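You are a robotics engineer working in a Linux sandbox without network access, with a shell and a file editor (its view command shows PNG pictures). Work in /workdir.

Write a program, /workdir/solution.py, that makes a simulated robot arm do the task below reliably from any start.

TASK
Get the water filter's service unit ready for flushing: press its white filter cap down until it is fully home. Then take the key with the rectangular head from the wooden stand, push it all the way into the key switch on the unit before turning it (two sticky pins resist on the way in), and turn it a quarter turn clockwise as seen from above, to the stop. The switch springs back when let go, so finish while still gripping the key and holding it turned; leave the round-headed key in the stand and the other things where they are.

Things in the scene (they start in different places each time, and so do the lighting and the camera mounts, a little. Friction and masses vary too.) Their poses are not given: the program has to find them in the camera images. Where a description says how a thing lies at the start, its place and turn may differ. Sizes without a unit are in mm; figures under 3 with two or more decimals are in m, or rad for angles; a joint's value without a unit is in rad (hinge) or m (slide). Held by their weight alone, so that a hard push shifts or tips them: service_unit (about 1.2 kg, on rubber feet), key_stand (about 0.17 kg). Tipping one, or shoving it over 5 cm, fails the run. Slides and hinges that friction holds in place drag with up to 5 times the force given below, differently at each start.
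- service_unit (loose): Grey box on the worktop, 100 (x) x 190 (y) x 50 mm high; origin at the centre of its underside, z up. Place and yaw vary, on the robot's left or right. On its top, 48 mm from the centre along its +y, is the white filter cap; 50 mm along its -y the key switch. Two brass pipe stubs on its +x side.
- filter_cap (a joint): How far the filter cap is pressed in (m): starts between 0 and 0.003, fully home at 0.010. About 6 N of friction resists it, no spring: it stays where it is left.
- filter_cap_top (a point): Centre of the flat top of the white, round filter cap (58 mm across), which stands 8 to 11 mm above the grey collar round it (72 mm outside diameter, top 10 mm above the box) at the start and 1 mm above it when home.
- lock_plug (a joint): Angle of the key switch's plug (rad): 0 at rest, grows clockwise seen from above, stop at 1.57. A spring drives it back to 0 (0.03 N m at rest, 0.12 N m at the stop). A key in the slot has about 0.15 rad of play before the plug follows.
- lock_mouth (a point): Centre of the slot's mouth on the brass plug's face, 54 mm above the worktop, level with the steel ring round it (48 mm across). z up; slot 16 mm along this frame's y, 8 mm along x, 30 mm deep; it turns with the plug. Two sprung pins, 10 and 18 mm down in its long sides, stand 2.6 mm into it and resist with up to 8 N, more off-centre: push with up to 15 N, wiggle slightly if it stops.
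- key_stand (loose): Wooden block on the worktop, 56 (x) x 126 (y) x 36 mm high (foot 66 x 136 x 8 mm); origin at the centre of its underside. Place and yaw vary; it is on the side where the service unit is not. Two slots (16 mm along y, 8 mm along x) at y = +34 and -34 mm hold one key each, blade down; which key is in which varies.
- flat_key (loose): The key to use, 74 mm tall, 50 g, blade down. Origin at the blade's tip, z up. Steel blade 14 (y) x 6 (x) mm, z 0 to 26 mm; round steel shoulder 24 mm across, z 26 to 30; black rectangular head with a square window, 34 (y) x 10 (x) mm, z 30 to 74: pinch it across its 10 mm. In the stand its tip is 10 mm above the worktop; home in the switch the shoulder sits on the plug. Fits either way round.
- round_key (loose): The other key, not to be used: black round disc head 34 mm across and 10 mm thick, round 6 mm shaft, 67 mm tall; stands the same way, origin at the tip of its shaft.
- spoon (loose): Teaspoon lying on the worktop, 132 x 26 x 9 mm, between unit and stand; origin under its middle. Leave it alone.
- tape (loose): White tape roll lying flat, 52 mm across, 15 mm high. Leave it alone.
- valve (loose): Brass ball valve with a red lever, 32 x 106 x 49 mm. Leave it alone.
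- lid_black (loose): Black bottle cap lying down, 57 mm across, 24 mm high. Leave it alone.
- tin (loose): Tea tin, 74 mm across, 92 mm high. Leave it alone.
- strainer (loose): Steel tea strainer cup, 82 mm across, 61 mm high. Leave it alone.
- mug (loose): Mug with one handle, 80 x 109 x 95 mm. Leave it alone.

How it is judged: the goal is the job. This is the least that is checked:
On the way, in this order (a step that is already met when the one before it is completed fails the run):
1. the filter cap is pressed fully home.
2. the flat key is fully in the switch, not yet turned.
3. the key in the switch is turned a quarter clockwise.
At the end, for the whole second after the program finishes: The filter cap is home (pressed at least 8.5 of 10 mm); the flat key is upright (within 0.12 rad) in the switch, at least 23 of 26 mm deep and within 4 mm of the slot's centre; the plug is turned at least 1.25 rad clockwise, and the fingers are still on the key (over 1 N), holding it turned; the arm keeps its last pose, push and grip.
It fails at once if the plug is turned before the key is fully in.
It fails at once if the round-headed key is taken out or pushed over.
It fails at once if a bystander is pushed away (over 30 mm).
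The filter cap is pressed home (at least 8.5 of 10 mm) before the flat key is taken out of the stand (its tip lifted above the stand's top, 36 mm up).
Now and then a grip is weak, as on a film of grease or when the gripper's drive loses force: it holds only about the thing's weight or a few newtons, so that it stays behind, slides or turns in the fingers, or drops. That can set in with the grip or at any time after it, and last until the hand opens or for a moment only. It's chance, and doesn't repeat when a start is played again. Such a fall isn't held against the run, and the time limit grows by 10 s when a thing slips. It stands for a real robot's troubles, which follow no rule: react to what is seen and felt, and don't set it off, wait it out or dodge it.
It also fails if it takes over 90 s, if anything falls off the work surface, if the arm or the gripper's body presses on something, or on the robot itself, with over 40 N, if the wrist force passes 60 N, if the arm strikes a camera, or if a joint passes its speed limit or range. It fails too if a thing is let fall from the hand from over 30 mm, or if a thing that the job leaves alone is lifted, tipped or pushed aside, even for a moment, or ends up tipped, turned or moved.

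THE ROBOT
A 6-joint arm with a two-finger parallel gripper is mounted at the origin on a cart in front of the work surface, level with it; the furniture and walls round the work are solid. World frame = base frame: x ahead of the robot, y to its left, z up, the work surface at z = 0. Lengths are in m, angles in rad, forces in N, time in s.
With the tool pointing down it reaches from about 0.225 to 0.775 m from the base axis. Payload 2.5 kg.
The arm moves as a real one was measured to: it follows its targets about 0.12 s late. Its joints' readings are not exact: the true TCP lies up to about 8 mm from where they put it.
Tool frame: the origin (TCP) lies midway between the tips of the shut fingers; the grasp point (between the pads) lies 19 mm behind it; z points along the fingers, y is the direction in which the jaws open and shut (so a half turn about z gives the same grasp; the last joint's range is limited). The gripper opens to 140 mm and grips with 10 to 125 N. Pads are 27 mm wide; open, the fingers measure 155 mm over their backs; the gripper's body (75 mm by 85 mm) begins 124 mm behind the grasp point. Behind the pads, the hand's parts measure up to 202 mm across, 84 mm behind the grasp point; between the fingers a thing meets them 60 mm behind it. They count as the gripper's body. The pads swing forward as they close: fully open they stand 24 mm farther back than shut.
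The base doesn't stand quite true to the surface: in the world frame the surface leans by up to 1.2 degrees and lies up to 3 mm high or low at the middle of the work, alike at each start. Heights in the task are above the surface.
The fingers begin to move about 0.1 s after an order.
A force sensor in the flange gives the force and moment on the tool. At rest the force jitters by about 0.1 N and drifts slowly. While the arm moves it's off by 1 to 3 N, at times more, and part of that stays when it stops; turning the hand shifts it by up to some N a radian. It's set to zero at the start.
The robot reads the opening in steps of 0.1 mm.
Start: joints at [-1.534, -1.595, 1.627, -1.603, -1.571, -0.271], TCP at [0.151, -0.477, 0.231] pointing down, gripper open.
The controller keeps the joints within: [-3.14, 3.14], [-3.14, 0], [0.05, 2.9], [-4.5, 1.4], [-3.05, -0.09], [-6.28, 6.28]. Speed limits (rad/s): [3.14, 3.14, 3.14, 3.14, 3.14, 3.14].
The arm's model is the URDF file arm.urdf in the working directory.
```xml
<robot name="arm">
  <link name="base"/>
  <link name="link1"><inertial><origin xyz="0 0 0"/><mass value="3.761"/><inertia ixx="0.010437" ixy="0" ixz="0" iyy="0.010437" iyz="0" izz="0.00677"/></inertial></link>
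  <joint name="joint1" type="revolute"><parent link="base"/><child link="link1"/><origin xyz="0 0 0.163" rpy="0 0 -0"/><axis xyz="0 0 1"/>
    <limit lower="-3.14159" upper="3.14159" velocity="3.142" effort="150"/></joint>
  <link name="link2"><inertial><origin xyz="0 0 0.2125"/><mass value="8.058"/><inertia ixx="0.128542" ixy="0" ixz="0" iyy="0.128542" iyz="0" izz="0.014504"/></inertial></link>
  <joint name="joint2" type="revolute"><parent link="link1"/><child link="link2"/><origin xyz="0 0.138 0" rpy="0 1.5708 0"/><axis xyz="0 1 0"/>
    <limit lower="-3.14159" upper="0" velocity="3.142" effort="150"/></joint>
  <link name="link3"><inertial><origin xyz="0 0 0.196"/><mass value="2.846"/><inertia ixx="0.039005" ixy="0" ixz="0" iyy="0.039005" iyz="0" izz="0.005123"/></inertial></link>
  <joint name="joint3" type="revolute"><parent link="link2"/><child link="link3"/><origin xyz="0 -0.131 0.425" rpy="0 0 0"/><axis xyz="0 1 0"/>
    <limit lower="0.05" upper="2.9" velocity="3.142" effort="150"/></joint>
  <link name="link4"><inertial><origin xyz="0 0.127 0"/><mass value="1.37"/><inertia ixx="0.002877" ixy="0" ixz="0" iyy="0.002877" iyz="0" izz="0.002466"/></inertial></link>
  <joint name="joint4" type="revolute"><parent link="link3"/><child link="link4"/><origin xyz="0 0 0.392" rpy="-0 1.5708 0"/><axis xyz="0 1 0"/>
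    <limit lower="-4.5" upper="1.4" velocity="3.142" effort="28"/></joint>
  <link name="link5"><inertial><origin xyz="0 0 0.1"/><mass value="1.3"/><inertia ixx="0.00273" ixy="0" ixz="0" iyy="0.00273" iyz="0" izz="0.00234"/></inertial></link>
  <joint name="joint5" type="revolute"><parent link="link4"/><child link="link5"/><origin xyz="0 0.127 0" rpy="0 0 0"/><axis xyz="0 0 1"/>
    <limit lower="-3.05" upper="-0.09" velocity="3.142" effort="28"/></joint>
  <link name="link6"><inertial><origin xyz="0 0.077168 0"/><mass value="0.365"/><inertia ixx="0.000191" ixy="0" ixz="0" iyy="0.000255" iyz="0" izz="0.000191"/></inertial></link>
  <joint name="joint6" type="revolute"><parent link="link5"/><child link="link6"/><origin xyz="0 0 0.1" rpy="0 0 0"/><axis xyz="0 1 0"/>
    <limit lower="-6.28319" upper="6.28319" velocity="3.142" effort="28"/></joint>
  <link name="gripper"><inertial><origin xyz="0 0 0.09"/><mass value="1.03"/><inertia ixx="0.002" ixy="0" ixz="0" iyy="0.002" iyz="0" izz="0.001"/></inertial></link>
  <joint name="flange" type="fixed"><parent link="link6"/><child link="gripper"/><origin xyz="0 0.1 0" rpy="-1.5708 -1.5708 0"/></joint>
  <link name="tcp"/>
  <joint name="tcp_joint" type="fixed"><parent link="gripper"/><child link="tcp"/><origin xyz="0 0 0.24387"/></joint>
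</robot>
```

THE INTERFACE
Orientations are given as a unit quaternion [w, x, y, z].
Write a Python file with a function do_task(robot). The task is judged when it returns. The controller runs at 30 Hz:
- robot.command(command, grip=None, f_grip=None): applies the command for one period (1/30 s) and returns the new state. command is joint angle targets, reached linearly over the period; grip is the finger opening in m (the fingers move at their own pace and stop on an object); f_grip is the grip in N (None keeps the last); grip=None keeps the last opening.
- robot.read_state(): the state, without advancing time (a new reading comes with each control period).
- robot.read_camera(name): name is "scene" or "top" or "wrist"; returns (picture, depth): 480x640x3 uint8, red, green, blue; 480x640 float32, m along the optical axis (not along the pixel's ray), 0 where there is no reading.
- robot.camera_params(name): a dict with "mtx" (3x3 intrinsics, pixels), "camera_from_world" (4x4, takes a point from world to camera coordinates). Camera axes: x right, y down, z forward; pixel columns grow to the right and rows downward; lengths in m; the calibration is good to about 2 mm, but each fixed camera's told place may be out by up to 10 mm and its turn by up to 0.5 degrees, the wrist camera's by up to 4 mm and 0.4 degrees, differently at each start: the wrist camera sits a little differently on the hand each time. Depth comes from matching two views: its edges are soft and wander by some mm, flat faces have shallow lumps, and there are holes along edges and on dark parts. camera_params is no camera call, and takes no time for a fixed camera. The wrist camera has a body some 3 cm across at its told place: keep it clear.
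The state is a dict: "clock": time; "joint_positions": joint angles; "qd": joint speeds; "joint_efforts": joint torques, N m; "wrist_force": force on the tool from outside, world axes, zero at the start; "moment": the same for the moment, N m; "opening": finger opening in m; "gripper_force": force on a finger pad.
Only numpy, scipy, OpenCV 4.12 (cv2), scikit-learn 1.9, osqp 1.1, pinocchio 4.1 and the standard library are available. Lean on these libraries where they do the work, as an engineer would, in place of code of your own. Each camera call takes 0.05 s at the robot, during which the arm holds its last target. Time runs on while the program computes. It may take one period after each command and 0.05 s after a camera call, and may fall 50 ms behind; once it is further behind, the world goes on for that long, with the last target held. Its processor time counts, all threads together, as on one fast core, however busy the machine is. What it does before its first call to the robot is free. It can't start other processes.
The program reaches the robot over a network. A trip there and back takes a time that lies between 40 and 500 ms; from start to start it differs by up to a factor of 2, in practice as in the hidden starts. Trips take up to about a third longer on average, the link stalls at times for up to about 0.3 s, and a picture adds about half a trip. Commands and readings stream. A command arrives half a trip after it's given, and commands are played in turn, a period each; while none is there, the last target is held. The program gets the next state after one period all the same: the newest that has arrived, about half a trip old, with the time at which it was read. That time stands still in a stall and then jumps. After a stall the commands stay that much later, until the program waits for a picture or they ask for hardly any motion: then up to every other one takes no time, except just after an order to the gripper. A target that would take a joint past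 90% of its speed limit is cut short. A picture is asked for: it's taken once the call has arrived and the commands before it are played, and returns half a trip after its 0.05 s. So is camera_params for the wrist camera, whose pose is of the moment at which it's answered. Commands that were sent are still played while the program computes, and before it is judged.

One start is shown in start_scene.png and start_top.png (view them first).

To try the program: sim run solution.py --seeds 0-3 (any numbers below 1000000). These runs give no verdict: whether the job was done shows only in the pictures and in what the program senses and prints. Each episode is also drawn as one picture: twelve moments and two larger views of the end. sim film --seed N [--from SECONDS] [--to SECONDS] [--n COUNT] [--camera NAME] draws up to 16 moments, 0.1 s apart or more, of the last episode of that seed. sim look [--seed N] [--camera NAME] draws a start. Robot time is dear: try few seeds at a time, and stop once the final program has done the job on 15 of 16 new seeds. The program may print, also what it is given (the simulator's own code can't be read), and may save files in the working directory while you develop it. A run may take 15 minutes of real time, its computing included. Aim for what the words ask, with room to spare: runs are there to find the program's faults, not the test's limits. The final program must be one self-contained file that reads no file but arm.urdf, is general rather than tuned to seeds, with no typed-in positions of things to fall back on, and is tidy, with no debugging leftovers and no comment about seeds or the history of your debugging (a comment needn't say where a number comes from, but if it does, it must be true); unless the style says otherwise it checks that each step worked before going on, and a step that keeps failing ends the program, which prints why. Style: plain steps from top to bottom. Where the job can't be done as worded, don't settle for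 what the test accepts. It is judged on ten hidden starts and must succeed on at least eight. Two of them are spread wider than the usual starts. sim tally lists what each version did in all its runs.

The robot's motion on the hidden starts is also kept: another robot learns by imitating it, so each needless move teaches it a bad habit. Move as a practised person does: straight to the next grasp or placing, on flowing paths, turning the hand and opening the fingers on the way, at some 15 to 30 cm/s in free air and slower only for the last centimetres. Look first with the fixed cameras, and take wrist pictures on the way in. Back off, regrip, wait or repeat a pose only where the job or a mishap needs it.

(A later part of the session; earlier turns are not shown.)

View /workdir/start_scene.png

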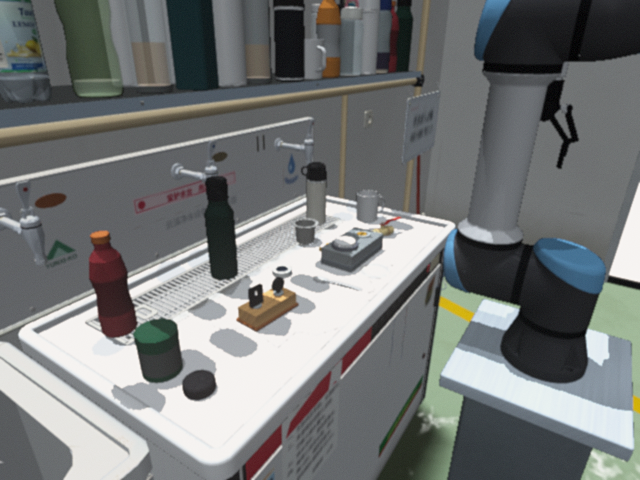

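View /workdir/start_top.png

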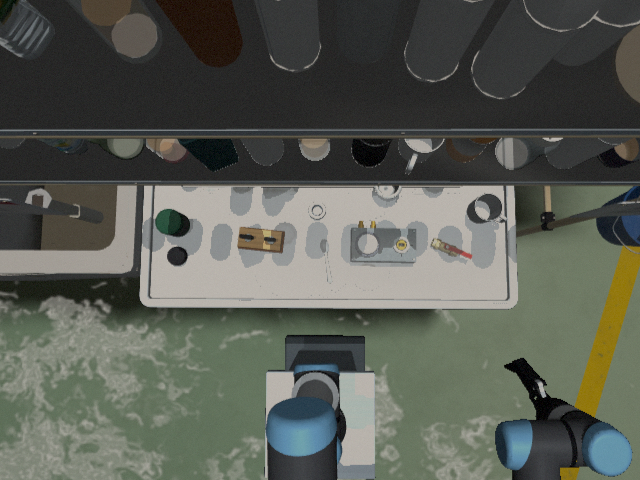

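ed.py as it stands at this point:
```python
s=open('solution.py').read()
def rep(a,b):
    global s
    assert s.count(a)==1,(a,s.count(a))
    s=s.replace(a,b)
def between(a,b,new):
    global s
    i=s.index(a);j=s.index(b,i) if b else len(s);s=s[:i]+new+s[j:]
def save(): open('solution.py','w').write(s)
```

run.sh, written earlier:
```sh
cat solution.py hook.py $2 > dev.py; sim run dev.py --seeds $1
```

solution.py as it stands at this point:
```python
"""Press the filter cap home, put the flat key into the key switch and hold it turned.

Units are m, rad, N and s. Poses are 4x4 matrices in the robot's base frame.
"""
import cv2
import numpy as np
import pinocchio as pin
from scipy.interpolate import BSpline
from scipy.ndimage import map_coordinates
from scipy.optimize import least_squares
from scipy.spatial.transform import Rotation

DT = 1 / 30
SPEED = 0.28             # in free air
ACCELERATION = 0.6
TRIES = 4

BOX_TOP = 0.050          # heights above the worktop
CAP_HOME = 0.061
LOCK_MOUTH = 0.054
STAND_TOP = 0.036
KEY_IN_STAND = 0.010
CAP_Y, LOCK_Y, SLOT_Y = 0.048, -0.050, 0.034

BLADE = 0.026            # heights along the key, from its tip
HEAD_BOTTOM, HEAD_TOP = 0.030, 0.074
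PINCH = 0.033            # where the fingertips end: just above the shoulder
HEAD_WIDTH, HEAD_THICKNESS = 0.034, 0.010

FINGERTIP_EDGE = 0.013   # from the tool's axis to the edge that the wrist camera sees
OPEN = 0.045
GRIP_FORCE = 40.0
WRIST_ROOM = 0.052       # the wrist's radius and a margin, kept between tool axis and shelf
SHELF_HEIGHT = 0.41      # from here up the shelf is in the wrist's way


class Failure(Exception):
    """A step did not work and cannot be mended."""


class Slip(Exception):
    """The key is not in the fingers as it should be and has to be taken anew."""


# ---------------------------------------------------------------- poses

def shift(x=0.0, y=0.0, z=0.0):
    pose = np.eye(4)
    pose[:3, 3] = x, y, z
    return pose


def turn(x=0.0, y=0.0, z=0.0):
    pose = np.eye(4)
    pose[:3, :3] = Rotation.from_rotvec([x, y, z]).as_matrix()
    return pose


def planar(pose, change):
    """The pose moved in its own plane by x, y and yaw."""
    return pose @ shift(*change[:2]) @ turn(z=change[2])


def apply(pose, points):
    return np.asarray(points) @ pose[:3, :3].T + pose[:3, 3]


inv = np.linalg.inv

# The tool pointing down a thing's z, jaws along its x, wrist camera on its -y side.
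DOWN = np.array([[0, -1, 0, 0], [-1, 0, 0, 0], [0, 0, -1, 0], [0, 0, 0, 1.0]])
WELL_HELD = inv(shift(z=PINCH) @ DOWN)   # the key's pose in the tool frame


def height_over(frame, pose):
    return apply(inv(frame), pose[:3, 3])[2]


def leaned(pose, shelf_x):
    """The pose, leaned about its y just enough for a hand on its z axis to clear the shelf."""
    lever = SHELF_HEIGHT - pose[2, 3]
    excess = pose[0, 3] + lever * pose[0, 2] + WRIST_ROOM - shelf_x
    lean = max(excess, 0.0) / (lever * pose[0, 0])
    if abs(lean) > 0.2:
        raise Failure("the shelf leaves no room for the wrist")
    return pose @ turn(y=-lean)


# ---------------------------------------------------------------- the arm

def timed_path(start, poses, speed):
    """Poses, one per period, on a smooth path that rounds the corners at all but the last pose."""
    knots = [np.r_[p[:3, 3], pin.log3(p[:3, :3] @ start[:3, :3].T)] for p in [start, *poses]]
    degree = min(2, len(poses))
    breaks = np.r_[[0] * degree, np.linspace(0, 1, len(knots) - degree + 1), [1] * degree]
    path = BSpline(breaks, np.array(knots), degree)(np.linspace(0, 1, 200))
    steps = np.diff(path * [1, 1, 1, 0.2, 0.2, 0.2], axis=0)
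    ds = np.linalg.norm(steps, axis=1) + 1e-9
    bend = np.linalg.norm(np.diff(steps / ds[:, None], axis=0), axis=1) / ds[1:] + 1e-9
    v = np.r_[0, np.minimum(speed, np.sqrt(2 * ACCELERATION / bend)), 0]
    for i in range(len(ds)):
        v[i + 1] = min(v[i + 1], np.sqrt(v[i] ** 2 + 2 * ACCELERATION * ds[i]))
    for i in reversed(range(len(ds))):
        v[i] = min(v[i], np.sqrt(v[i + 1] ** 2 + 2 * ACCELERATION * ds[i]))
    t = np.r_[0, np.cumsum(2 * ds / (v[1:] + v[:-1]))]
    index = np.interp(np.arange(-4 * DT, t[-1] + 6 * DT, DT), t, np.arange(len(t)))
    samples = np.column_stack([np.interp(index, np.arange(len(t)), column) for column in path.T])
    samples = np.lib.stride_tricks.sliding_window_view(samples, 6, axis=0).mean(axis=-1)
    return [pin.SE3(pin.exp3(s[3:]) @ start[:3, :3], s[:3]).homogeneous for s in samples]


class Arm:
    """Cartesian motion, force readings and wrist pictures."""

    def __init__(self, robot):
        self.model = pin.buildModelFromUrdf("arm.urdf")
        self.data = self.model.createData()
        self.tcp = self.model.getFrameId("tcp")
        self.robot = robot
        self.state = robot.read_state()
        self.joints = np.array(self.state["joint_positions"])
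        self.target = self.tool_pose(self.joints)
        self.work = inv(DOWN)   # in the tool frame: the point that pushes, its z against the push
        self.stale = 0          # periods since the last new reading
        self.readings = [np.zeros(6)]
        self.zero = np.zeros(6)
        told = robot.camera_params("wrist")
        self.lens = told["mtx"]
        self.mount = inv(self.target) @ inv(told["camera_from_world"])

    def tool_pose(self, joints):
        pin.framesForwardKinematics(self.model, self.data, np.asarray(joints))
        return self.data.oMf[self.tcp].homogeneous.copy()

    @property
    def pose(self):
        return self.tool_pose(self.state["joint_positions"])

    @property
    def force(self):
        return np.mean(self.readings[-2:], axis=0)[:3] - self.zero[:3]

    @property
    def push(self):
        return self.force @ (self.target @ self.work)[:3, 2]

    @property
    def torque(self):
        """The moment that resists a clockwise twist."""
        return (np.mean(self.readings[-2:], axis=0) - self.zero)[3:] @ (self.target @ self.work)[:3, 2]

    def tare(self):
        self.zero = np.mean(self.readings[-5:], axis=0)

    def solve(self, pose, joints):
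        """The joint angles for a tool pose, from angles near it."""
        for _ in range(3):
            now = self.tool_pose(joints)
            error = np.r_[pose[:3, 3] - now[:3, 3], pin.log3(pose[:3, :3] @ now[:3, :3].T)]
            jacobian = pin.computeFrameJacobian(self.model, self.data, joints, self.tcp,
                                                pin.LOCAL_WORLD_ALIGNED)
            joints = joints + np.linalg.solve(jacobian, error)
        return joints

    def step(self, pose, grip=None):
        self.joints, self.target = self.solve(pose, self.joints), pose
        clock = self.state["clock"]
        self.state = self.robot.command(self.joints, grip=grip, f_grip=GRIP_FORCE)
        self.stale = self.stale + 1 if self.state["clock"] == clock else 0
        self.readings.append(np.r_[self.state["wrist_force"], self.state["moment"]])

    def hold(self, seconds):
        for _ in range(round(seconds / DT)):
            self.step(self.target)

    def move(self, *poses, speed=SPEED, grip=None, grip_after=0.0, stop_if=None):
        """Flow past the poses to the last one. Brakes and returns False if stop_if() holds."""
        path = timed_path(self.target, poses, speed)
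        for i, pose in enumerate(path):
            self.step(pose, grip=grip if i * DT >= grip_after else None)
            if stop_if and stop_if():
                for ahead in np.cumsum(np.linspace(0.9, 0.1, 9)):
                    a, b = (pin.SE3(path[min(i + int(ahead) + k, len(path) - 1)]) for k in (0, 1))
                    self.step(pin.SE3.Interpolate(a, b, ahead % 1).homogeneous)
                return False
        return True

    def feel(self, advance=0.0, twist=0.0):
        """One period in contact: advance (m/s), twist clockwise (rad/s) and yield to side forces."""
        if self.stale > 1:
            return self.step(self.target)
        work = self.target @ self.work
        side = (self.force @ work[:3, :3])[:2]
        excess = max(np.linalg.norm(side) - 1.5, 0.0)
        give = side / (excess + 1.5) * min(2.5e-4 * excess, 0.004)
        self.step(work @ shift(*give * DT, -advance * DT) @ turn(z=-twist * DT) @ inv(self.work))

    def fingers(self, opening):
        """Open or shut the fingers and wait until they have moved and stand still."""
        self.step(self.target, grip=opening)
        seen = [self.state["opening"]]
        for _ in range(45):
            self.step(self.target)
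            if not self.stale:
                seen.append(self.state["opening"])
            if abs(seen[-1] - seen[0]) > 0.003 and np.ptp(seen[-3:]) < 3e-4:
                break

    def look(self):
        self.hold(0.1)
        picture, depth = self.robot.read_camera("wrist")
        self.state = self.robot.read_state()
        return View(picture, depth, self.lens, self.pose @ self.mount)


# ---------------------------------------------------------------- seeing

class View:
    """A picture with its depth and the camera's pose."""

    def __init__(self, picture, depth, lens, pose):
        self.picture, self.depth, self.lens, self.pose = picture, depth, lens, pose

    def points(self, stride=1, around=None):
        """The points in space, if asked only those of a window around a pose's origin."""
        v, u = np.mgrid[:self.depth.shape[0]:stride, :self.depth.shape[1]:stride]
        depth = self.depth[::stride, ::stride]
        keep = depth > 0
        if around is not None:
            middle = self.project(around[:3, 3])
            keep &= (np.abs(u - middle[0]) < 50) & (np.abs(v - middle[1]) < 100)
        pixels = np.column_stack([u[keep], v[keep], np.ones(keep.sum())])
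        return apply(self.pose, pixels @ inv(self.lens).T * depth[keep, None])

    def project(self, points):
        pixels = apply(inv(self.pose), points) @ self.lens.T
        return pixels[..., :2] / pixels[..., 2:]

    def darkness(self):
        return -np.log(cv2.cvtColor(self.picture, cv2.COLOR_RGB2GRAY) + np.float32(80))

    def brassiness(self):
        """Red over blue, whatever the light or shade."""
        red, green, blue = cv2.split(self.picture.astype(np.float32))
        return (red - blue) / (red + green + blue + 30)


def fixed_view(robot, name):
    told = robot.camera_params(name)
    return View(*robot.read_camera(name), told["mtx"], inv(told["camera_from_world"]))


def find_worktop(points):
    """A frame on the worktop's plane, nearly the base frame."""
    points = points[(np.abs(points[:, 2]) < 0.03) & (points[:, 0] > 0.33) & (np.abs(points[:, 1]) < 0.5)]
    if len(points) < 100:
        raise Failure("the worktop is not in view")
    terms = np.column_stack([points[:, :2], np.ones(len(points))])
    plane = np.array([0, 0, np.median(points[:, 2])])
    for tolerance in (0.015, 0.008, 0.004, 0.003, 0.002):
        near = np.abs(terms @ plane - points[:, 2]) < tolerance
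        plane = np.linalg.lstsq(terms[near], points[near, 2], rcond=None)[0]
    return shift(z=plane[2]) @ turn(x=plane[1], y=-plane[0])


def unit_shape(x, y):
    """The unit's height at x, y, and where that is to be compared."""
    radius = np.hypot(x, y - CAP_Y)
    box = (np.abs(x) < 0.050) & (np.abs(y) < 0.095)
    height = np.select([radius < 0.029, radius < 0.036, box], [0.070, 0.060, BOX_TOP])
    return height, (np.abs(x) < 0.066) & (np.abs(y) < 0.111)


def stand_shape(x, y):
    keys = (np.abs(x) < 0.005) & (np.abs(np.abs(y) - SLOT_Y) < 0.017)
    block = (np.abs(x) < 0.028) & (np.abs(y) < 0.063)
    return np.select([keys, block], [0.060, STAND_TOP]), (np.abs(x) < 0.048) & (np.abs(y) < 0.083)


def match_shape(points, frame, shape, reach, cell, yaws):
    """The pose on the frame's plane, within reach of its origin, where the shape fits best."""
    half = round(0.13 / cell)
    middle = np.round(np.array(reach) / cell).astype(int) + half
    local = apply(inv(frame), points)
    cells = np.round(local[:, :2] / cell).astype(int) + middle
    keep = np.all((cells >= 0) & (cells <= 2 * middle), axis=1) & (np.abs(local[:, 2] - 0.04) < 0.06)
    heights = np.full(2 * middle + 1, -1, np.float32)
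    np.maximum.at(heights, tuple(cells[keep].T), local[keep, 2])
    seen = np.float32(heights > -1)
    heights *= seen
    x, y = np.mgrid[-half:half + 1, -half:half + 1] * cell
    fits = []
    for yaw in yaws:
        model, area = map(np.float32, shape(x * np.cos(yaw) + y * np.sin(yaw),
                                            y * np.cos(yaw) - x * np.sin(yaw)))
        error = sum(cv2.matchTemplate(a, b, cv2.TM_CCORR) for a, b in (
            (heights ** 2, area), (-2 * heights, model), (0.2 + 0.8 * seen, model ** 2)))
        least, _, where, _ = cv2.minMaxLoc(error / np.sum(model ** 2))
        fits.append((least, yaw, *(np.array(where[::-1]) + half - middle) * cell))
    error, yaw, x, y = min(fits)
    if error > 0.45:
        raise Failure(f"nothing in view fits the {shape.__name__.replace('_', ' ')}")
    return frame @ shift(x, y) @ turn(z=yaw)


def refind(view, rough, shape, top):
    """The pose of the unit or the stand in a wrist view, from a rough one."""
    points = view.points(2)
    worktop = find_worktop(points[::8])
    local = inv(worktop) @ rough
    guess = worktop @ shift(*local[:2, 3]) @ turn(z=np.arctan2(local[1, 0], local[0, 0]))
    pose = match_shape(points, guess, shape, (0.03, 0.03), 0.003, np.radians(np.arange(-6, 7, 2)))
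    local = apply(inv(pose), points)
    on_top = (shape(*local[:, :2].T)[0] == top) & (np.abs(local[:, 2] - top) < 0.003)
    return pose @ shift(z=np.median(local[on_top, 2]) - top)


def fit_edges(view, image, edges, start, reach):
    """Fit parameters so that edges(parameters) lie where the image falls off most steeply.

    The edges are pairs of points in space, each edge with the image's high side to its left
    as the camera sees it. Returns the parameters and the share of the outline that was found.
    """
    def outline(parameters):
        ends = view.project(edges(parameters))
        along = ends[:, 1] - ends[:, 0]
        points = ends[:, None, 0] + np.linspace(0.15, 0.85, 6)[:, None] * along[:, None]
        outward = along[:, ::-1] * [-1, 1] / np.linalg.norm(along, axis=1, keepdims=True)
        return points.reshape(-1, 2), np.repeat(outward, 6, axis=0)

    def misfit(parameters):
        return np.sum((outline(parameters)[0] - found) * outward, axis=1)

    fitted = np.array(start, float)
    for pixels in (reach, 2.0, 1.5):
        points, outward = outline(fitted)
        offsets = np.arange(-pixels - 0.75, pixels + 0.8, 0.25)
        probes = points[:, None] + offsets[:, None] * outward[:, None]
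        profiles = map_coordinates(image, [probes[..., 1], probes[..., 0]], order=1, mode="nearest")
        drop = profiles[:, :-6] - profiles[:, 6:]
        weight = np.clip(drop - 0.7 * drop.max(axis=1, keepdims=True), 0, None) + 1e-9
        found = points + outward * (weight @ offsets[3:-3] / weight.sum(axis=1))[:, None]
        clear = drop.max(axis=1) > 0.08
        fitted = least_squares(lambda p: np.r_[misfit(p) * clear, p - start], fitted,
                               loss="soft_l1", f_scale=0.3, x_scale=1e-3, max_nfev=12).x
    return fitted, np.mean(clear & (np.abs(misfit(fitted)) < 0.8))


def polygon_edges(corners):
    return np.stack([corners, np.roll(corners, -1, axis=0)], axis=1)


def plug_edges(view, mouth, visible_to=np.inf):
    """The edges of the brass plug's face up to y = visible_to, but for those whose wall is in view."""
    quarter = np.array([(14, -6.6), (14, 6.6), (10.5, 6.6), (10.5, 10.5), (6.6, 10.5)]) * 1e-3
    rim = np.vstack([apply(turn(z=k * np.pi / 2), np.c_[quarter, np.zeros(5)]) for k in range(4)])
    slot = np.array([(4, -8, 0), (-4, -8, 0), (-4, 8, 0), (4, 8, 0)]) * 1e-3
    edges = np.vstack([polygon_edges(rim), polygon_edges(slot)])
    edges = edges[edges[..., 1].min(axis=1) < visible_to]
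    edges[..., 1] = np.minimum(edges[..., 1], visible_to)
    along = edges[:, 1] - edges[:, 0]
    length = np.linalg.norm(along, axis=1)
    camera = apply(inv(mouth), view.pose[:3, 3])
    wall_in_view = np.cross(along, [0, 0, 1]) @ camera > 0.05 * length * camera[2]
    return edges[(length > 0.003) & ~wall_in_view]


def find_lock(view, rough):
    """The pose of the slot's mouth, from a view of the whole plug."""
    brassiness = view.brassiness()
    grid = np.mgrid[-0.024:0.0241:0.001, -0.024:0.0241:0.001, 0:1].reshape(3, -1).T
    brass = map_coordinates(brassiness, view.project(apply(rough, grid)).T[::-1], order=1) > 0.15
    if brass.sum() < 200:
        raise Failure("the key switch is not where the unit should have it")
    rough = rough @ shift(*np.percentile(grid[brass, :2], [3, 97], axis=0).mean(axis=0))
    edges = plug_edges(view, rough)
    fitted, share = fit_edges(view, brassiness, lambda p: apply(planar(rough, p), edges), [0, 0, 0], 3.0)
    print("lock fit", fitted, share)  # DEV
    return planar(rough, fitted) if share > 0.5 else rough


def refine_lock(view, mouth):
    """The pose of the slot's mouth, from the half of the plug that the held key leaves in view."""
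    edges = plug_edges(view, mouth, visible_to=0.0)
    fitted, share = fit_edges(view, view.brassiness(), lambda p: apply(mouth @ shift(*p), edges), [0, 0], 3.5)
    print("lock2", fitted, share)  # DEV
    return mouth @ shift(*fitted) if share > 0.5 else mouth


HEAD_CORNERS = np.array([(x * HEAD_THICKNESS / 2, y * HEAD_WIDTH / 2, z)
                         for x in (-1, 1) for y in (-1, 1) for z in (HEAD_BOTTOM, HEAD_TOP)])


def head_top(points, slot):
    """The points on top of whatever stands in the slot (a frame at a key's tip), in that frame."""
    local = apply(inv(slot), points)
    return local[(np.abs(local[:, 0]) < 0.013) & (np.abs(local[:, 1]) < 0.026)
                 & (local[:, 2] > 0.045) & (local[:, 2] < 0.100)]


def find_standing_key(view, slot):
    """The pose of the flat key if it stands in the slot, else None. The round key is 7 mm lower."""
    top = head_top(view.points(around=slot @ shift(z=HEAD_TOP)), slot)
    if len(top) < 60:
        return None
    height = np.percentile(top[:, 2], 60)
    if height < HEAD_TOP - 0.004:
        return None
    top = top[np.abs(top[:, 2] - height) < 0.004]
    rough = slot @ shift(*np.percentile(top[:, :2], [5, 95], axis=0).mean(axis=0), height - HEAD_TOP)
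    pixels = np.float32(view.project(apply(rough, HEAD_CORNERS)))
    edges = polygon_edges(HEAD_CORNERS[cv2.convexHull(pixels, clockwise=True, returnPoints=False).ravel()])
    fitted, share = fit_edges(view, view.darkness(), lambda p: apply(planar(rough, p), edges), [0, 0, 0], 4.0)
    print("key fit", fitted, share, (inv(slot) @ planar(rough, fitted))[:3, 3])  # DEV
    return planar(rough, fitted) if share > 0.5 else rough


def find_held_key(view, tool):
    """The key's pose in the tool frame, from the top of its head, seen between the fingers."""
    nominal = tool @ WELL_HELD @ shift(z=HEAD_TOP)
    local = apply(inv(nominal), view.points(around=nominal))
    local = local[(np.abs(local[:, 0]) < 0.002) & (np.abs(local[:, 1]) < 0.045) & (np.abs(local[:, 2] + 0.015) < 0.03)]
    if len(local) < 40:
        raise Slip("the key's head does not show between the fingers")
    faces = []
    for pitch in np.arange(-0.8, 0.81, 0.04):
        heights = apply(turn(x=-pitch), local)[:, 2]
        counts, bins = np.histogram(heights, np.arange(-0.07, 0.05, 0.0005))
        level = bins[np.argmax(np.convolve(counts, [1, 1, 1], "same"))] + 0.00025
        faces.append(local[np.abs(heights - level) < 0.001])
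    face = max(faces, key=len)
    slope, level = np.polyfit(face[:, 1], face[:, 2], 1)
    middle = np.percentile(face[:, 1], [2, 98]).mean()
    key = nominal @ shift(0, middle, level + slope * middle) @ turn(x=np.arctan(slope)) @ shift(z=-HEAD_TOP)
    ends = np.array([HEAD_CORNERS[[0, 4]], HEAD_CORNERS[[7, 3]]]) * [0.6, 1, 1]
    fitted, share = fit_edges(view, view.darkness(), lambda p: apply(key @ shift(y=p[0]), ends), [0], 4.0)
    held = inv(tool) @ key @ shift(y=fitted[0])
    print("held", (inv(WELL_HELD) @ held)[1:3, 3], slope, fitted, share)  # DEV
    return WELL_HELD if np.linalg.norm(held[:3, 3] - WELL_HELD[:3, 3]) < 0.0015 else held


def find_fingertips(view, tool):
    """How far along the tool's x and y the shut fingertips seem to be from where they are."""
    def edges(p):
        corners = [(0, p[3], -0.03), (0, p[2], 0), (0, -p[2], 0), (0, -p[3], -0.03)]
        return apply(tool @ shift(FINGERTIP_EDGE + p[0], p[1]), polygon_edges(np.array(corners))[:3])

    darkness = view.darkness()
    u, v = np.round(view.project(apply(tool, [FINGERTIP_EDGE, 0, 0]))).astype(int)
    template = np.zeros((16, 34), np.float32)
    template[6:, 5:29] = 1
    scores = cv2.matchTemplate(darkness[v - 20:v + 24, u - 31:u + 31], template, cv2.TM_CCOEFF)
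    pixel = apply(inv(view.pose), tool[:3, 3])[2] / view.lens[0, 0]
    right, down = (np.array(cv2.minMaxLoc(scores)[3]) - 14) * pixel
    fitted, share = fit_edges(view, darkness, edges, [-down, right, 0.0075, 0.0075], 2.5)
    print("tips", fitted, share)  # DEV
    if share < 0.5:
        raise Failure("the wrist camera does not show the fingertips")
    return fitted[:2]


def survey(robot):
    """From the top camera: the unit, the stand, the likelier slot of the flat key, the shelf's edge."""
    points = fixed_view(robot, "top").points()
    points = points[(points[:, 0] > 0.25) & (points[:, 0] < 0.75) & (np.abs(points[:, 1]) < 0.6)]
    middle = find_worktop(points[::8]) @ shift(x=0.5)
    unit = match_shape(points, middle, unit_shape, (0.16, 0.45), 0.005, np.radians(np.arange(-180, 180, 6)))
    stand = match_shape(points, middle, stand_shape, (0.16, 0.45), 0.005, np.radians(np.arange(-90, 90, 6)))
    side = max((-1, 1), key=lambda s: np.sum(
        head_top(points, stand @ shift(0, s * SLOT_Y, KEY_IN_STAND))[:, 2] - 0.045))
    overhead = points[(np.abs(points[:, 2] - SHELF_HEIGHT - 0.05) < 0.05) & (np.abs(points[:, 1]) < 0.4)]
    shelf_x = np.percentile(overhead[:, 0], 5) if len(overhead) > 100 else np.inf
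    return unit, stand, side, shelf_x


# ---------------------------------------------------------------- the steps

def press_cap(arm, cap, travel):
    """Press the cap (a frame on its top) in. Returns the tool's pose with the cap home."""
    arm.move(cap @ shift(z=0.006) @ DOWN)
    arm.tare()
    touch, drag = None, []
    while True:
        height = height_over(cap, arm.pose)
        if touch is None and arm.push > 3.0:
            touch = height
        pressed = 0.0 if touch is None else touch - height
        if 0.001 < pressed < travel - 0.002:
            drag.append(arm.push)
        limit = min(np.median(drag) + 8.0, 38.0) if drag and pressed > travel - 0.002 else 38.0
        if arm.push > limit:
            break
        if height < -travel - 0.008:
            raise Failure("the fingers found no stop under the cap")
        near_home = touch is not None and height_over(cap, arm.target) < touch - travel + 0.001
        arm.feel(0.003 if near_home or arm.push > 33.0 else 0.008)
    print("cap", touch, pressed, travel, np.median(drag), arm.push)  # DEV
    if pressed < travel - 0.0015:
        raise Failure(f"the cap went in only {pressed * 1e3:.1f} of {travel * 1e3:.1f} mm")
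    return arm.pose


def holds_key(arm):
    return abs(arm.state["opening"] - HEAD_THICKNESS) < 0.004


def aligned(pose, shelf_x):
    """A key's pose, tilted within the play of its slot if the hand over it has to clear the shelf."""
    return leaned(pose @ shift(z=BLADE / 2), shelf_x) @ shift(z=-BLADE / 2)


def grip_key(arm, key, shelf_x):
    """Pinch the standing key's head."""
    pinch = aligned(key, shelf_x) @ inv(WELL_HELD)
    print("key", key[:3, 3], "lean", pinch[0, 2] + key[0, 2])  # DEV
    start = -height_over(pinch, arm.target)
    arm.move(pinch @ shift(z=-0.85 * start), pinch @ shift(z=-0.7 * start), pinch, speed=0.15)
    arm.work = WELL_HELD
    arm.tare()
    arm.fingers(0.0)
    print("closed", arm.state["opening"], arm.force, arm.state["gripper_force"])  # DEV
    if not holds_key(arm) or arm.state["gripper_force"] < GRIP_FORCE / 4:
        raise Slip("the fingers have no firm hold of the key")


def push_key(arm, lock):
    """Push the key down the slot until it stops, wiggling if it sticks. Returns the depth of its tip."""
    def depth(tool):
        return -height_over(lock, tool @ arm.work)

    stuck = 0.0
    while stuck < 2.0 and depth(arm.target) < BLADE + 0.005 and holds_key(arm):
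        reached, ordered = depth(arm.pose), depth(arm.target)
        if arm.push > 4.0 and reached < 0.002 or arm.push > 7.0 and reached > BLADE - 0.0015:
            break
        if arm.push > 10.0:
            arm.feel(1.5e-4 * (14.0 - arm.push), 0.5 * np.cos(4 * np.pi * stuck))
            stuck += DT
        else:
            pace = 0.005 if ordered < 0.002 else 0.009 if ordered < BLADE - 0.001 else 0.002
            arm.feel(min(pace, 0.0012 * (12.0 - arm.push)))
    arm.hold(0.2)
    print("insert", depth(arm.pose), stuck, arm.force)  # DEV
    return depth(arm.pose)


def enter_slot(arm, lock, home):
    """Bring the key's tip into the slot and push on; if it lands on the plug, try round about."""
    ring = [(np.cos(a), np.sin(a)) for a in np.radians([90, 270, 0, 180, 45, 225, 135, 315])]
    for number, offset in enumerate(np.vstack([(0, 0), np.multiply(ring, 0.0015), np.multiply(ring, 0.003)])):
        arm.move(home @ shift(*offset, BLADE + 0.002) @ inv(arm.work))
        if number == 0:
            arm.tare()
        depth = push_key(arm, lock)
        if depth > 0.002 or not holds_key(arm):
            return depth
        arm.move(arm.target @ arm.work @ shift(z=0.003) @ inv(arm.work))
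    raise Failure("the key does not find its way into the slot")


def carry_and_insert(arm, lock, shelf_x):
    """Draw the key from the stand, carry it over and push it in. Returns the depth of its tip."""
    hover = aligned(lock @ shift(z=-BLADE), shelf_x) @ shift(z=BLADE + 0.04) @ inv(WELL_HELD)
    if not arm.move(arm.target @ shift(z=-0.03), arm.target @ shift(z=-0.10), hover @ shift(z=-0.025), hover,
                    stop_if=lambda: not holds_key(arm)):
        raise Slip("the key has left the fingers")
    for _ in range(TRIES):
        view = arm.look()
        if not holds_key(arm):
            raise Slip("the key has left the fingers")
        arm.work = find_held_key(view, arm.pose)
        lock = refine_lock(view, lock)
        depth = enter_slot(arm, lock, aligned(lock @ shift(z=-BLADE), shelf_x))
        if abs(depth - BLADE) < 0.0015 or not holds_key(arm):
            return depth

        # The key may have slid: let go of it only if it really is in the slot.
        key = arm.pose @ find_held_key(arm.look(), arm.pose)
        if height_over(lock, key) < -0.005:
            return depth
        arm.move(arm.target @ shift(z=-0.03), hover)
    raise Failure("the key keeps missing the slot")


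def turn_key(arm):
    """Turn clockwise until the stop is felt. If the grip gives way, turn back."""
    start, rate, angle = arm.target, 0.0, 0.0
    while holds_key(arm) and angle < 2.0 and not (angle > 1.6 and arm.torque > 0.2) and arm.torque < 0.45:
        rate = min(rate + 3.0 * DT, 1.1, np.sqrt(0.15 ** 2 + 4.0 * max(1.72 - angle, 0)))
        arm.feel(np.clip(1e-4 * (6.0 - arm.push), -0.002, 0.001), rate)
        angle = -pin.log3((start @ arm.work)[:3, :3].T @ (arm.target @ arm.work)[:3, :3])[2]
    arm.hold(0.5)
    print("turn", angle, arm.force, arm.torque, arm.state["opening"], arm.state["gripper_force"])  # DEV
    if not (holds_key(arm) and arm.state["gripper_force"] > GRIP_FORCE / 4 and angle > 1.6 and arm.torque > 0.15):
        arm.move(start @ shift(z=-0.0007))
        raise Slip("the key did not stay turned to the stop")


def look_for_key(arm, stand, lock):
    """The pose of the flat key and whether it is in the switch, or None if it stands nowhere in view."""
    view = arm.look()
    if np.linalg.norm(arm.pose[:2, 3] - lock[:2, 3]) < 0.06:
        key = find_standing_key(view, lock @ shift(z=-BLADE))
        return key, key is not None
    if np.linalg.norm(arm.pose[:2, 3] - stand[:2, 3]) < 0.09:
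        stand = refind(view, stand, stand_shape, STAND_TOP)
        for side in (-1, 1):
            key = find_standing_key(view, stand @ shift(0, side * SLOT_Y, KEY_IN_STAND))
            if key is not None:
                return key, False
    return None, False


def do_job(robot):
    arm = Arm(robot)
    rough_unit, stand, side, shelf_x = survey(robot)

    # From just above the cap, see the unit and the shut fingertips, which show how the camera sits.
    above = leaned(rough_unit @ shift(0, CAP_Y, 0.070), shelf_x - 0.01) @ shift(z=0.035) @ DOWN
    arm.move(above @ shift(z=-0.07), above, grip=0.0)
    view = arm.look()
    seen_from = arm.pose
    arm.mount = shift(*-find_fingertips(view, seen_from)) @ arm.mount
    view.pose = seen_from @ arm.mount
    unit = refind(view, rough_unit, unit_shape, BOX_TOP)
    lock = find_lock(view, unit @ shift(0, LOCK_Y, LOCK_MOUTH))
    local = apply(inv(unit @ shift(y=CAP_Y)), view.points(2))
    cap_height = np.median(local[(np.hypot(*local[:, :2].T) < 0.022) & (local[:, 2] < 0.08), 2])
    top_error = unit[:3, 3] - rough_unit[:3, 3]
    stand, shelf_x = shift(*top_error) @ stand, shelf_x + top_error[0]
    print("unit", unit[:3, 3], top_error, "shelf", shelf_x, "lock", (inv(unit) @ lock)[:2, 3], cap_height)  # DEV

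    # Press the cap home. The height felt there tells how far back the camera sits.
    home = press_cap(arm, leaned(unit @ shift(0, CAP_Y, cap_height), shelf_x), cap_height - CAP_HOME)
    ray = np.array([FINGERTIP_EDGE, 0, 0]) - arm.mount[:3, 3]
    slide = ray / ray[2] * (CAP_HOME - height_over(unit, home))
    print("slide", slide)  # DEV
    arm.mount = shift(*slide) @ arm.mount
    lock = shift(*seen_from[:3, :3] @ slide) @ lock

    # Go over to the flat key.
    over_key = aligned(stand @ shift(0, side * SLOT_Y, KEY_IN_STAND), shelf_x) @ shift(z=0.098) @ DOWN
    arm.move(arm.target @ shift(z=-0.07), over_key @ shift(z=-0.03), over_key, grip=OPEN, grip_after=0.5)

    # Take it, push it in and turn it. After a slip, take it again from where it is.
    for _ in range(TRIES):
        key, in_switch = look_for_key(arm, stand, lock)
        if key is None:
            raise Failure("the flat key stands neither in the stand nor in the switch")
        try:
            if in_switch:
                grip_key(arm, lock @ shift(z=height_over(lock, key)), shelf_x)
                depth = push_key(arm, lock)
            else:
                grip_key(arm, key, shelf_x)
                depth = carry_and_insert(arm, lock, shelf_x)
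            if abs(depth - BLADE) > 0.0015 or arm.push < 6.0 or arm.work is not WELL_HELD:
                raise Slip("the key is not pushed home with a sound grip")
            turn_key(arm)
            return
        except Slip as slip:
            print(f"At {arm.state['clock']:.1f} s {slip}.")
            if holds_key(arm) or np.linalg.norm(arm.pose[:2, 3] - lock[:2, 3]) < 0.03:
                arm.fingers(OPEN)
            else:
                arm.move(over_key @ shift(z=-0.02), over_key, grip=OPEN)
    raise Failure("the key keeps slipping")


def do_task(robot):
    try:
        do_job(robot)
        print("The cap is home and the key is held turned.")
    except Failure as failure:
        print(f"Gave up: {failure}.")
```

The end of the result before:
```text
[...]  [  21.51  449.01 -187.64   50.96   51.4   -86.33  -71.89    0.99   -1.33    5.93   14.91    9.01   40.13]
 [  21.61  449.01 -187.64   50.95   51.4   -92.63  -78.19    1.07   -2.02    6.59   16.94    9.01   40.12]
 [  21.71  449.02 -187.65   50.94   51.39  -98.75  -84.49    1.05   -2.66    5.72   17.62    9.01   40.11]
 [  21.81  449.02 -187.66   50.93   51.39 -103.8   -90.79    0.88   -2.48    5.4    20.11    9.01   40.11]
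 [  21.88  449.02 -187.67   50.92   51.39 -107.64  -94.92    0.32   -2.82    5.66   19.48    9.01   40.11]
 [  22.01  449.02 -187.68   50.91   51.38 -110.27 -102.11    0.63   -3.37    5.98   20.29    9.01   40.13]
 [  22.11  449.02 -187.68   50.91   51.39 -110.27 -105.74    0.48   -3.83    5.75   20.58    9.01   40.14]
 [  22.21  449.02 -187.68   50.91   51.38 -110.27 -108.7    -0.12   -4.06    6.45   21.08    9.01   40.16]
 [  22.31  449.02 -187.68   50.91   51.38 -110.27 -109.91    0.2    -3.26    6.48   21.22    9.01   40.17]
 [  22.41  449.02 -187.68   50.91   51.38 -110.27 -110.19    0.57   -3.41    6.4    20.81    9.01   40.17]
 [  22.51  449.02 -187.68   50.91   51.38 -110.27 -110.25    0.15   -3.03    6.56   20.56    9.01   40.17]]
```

```bash
cd /workdir; python - <<'E'
from ed import *
between("def turn_key","def look_for_key",'''def turn_key(arm):
    """Turn clockwise until the stop is felt above the spring and friction. Turn back if that fails."""
    start, rate, drag = arm.target, 0.0, []

    def turned(tool):
        return -pin.log3((start @ arm.work)[:3, :3].T @ (tool @ arm.work)[:3, :3])[2]

    def on_stop(margin):
        return len(drag) > 0 and turned(arm.pose) > 1.65 and arm.torque > np.median(drag) + margin

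    while holds_key(arm) and not on_stop(0.08) and turned(arm.target) < 2.05 and arm.torque < 0.6:
        if 1.45 < turned(arm.pose) < 1.68:
            drag.append(arm.torque)
        rate = min(rate + 3.0 * DT, 1.1, np.sqrt(0.15 ** 2 + 4.0 * max(1.76 - turned(arm.target), 0)))
        arm.feel(np.clip(1e-4 * (6.0 - arm.push), -0.002, 0.001), rate)
    arm.hold(0.4)
    print("turn", turned(arm.pose), arm.force, arm.torque, np.median(drag), arm.state["opening"], arm.state["gripper_force"])  # DEV
    if not (holds_key(arm) and firm(arm) and on_stop(0.04)):
        arm.move(start @ shift(z=-0.0007))
        raise Slip("the key did not stay turned to the stop")


''')
rep('''def aligned(''','''def firm(arm):
    return arm.state["gripper_force"] > GRIP_FORCE / 2


def aligned(''')
rep('arm.state["gripper_force"] < GRIP_FORCE / 4:','not firm(arm):')
rep('''    return WELL_HELD if np.linalg.norm(held[:3, 3] - WELL_HELD[:3, 3]) < 0.0015 else held
''','''    _, sideways, up = apply(inv(WELL_HELD), held[:3, 3])
    return held if abs(sideways) > 0.0025 or up < -0.0015 else WELL_HELD
''')
rep('''    stuck = 0.0
    while''','''    stuck, pace_in_slot = 0.0, 0.009
    while''')
rep('''            break
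        if arm.push > 10.0:''','''            break
        if not firm(arm):
            pace_in_slot = 0.004    # the key may have slid down and be home early
        if arm.push > 10.0:''')
rep("else 0.009 if ordered <","else pace_in_slot if ordered <")
rep("if abs(depth - BLADE) < 0.0015 or not holds_key(arm):","if is_home(arm, depth) or not holds_key(arm):")
rep("if abs(depth - BLADE) > 0.0015 or arm.push < 6.0 or arm.work is not WELL_HELD:","if not (is_home(arm, depth) and firm(arm) and arm.work is WELL_HELD):")
rep('''def enter_slot(''','''def is_home(arm, depth):
    """The key bears on the plug at full depth. (It can slide up 3 mm, till its shoulder meets the fingers.)"""
    return arm.push > 6.0 and -0.0015 < depth - BLADE < 0.004


def enter_slot(''')
rep("depth(arm.target) < BLADE + 0.005","depth(arm.target) < BLADE + 0.006")
rep("grip_key(arm, lock @ shift(z=height_over(lock, key)), shelf_x)","grip_key(arm, lock @ shift(z=height_over(lock, key) - 0.001), shelf_x)")
save()
E
bash run.sh 22-29 | grep -v "drawn\|tips\|lock fit\|slide\|key fit\|printed\|closed"
```

```text
seed 22: ran (26.47 s, 0.2 s of it while the program computed)
  peaks (forces smoothed over 0.04 s; joint_speed as a share of its limit): {'wrist_N': 33.35, 'joint_speed': 0.35}
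    unit [ 0.4702  0.2321 -0.0045] [ 0.0002 -0.0029 -0.0088] shelf 0.617821548126724 lock [-0.0005 -0.0446] 0.0707514569293456
    cap 0.001161472530152724 0.009911271230055405 0.009751456929345606 10.301839532780026 19.164189151014803
    key [ 0.5428 -0.1798 -0.0005] lean 0.0
    held [-0.      0.0008] -0.008885907940540576 [-0.0001] 0.5
    lock2 [-0.0003  0.0001] 0.7777777777777778
    insert 0.027402184413859762 0.0 [-3.1605 -1.0325 12.917 ]
    turn 1.8524945395372352 [0.3927 2.3838 5.8781] 0.4100673301085381 0.1250551782829425 0.009009 40.05573977842005
    The cap is home and the key is held turned.
    data/r274616_20.pkl
seed 23: ran (23.9 s, 0.28 s of it while the program computed)
  peaks (forces smoothed over 0.04 s; joint_speed as a share of its limit): {'wrist_N': 30.62, 'joint_speed': 0.35}
    unit [ 0.5097 -0.1307 -0.0072] [-0.0053  0.0043 -0.0036] shelf 0.6156775914521126 lock [ 0.    -0.045] 0.06897635794669145
    cap -0.0013926099585972879 0.008176990286226135 0.00797635794669145 9.916437315029318 20.875677464521132
    key [0.5472 0.2454 0.0044] lean 0.0
    held [-0.0006  0.0013] -0.005326220334495835 [0.0028] 0.25
    lock2 [0.0004 0.0004] 0.7037037037037037
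    insert 0.026376353941860643 0.0 [-2.7888  1.5785 12.681 ]
    turn 1.833178010121998 [-2.6779 -0.0229  4.6342] 0.31917349585038285 0.08377784239477448 0.009009 39.987884374641
    The cap is home and the key is held turned.
    data/r588149_17.pkl
seed 24: ran (25.51 s, 0.24 s of it while the program computed)
  peaks (forces smoothed over 0.04 s; joint_speed as a share of its limit): {'wrist_N': 30.0, 'joint_speed': 0.35}
    unit [ 0.4439  0.273  -0.0049] [ 0.0089 -0.0119 -0.0091] shelf 0.6219629673220273 lock [ 0.0012 -0.0493] 0.07012724267006479
    cap 0.0021915086052023275 0.00919503836701499 0.009127242670064789 11.29030725976573 19.816576696454685
    key [ 0.5567 -0.1439  0.0003] lean 0.0
    held [-0.      0.0007] -0.0017661042314590027 [0.0006] 0.5
    lock2 [-0.0004  0.0008] 0.7592592592592593
    insert 0.026908313276355036 0.0 [-4.004  -1.3853 13.8238]
    turn 1.8473158996096606 [1.5161 0.7899 6.0719] 0.4604940281341725 0.17104042274434977 0.009009 40.295171691686846
    The cap is home and the key is held turned.
    data/r17023_19.pkl
seed 25: ran (23.47 s, 0.31 s of it while the program computed)
  peaks (forces smoothed over 0.04 s; joint_speed as a share of its limit): {'wrist_N': 29.33, 'joint_speed': 0.35}
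    unit [ 0.4732 -0.2623 -0.0116] [ 0.0033  0.0027 -0.0017] shelf 0.6175575660523662 lock [ 0.0001 -0.0453] 0.06878362128866033
    cap 0.001924869640875071 0.007813425239865203 0.007783621288660336 11.461231661658232 20.65165346398065
    key [0.5224 0.2246 0.0048] lean 0.0
    held [0.0003 0.0013] 0.0024156649982924393 [0.0013] 0.9166666666666666
    lock2 [0.0003 0.0008] 0.7222222222222222
    insert 0.026577248737106512 0.0 [-2.1129  2.4965 12.8293]
    turn 1.8334478543139383 [0.3747 1.6714 5.3285] 0.39469928693215206 0.146738448447153 0.009009 40.37649021483958
    The cap is home and the key is held turned.
    data/r518935_18.pkl
seed 26: ran (24.22 s, 0.24 s of it while the program computed)
  peaks (forces smoothed over 0.04 s; joint_speed as a share of its limit): {'wrist_N': 24.28, 'joint_speed': 0.35}
    unit [ 0.4942 -0.112  -0.0066] [ 0.0093 -0.002  -0.0009] shelf 0.6200688082643102 lock [-0.0014 -0.0504] 0.06830699981626479
    cap -0.0013033064403200206 0.007588050978952113 0.0073069998162647865 7.242850157431709 15.97072066099848
    key [0.5291 0.3254 0.0059] lean 0.0
    held [-0.0002  0.0003] 0.007157939643160727 [0.0008] 0.5
    lock2 [ 0.0009 -0.0001] 0.7407407407407407
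    insert 0.028103138203363496 0.0 [-2.8714  1.915  12.6248]
    turn 1.828467441776236 [-0.2621  0.5213  5.479 ] 0.3326411036790846 0.1399268149491263 0.009581000000000001 23.805897923157318
    The cap is home and the key is held turned.
    data/r184126_23.pkl
seed 27: ran (24.52 s, 0.28 s of it while the program computed)
  peaks (forces smoothed over 0.04 s; joint_speed as a share of its limit): {'wrist_N': 34.54, 'joint_speed': 0.35}
    unit [ 0.4689  0.1057 -0.0071] [-0.0061  0.0007 -0.0045] shelf 0.6203347700128703 lock [-0.0017 -0.0427] 0.07018147285948381
    cap 0.0023190419119114986 0.00934416912269008 0.009181472859483814 9.998119400530864 18.53862671794691
    key [ 0.5402 -0.1887 -0.0007] lean 0.0
    held [0.     0.0013] -0.0044275554274690035 [0.0004] 0.4166666666666667
    lock2 [-0.0002  0.001 ] 0.7037037037037037
    insert 0.02747271245149385 0.0 [-4.6947 -0.1357 13.8092]
    turn 1.8329478473470189 [-2.4741  1.4987  5.3563] 0.4180557535642799 0.15450895920365848 0.009009 40.313098914921284
    The cap is home and the key is held turned.
    data/r570872_21.pkl
seed 28: ran (23.75 s, 0.39 s of it while the program computed)
  peaks (forces smoothed over 0.04 s; joint_speed as a share of its limit): {'wrist_N': 28.44, 'joint_speed': 0.35}
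    unit [ 0.523  -0.1837 -0.0123] [-0.002  -0.0087 -0.0079] shelf 0.616071881231006 lock [ 0.0011 -0.0485] 0.06953119703607746
    cap 0.003368253096034987 0.008682209259543341 0.008531197036077465 11.948176266912084 20.39006172729856
    key [0.5353 0.2205 0.0049] lean 0.0
    held [-0.0002  0.0008] -0.0008167598853030526 [0.0008] 0.5
    lock2 [0.0004 0.0009] 0.7592592592592593
    insert 0.026714357338562113 0.0 [-2.2265  2.6298 11.8111]
    turn 1.8331991466403106 [-1.0602  2.2835  5.7538] 0.3988909059489725 0.15984410914587294 0.009009 39.87733720801771
    The cap is home and the key is held turned.
    data/r232365_22.pkl
seed 29: ran (24.32 s, 0.35 s of it while the program computed)
  peaks (forces smoothed over 0.04 s; joint_speed as a share of its limit): {'wrist_N': 34.88, 'joint_speed': 0.35}
    unit [ 0.4546 -0.1129 -0.0069] [-0.0003 -0.003  -0.0003] shelf 0.6191693105988801 lock [-0.0014 -0.0465] 0.0696730917522248
    cap -0.0005598231223374189 0.008907354409444415 0.008673091752224804 10.506437330514753 19.512778859513897
    key [0.5026 0.2502 0.0049] lean 0.0
    held [-0.0001  0.0013] 0.006094026956228793 [0.0011] 0.5833333333333334
    lock2 [-0.0001  0.0004] 0.7222222222222222
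    insert 0.026854096801991835 0.0 [-2.7593  2.2916 13.8465]
    turn 1.8463747977208653 [-1.7496 -0.317   4.4243] 0.5105111075429476 0.23682857287777911 0.009009 39.984966767951846
    The cap is home and the key is held turned.
    data/r237995_24.pkl
8 run
```

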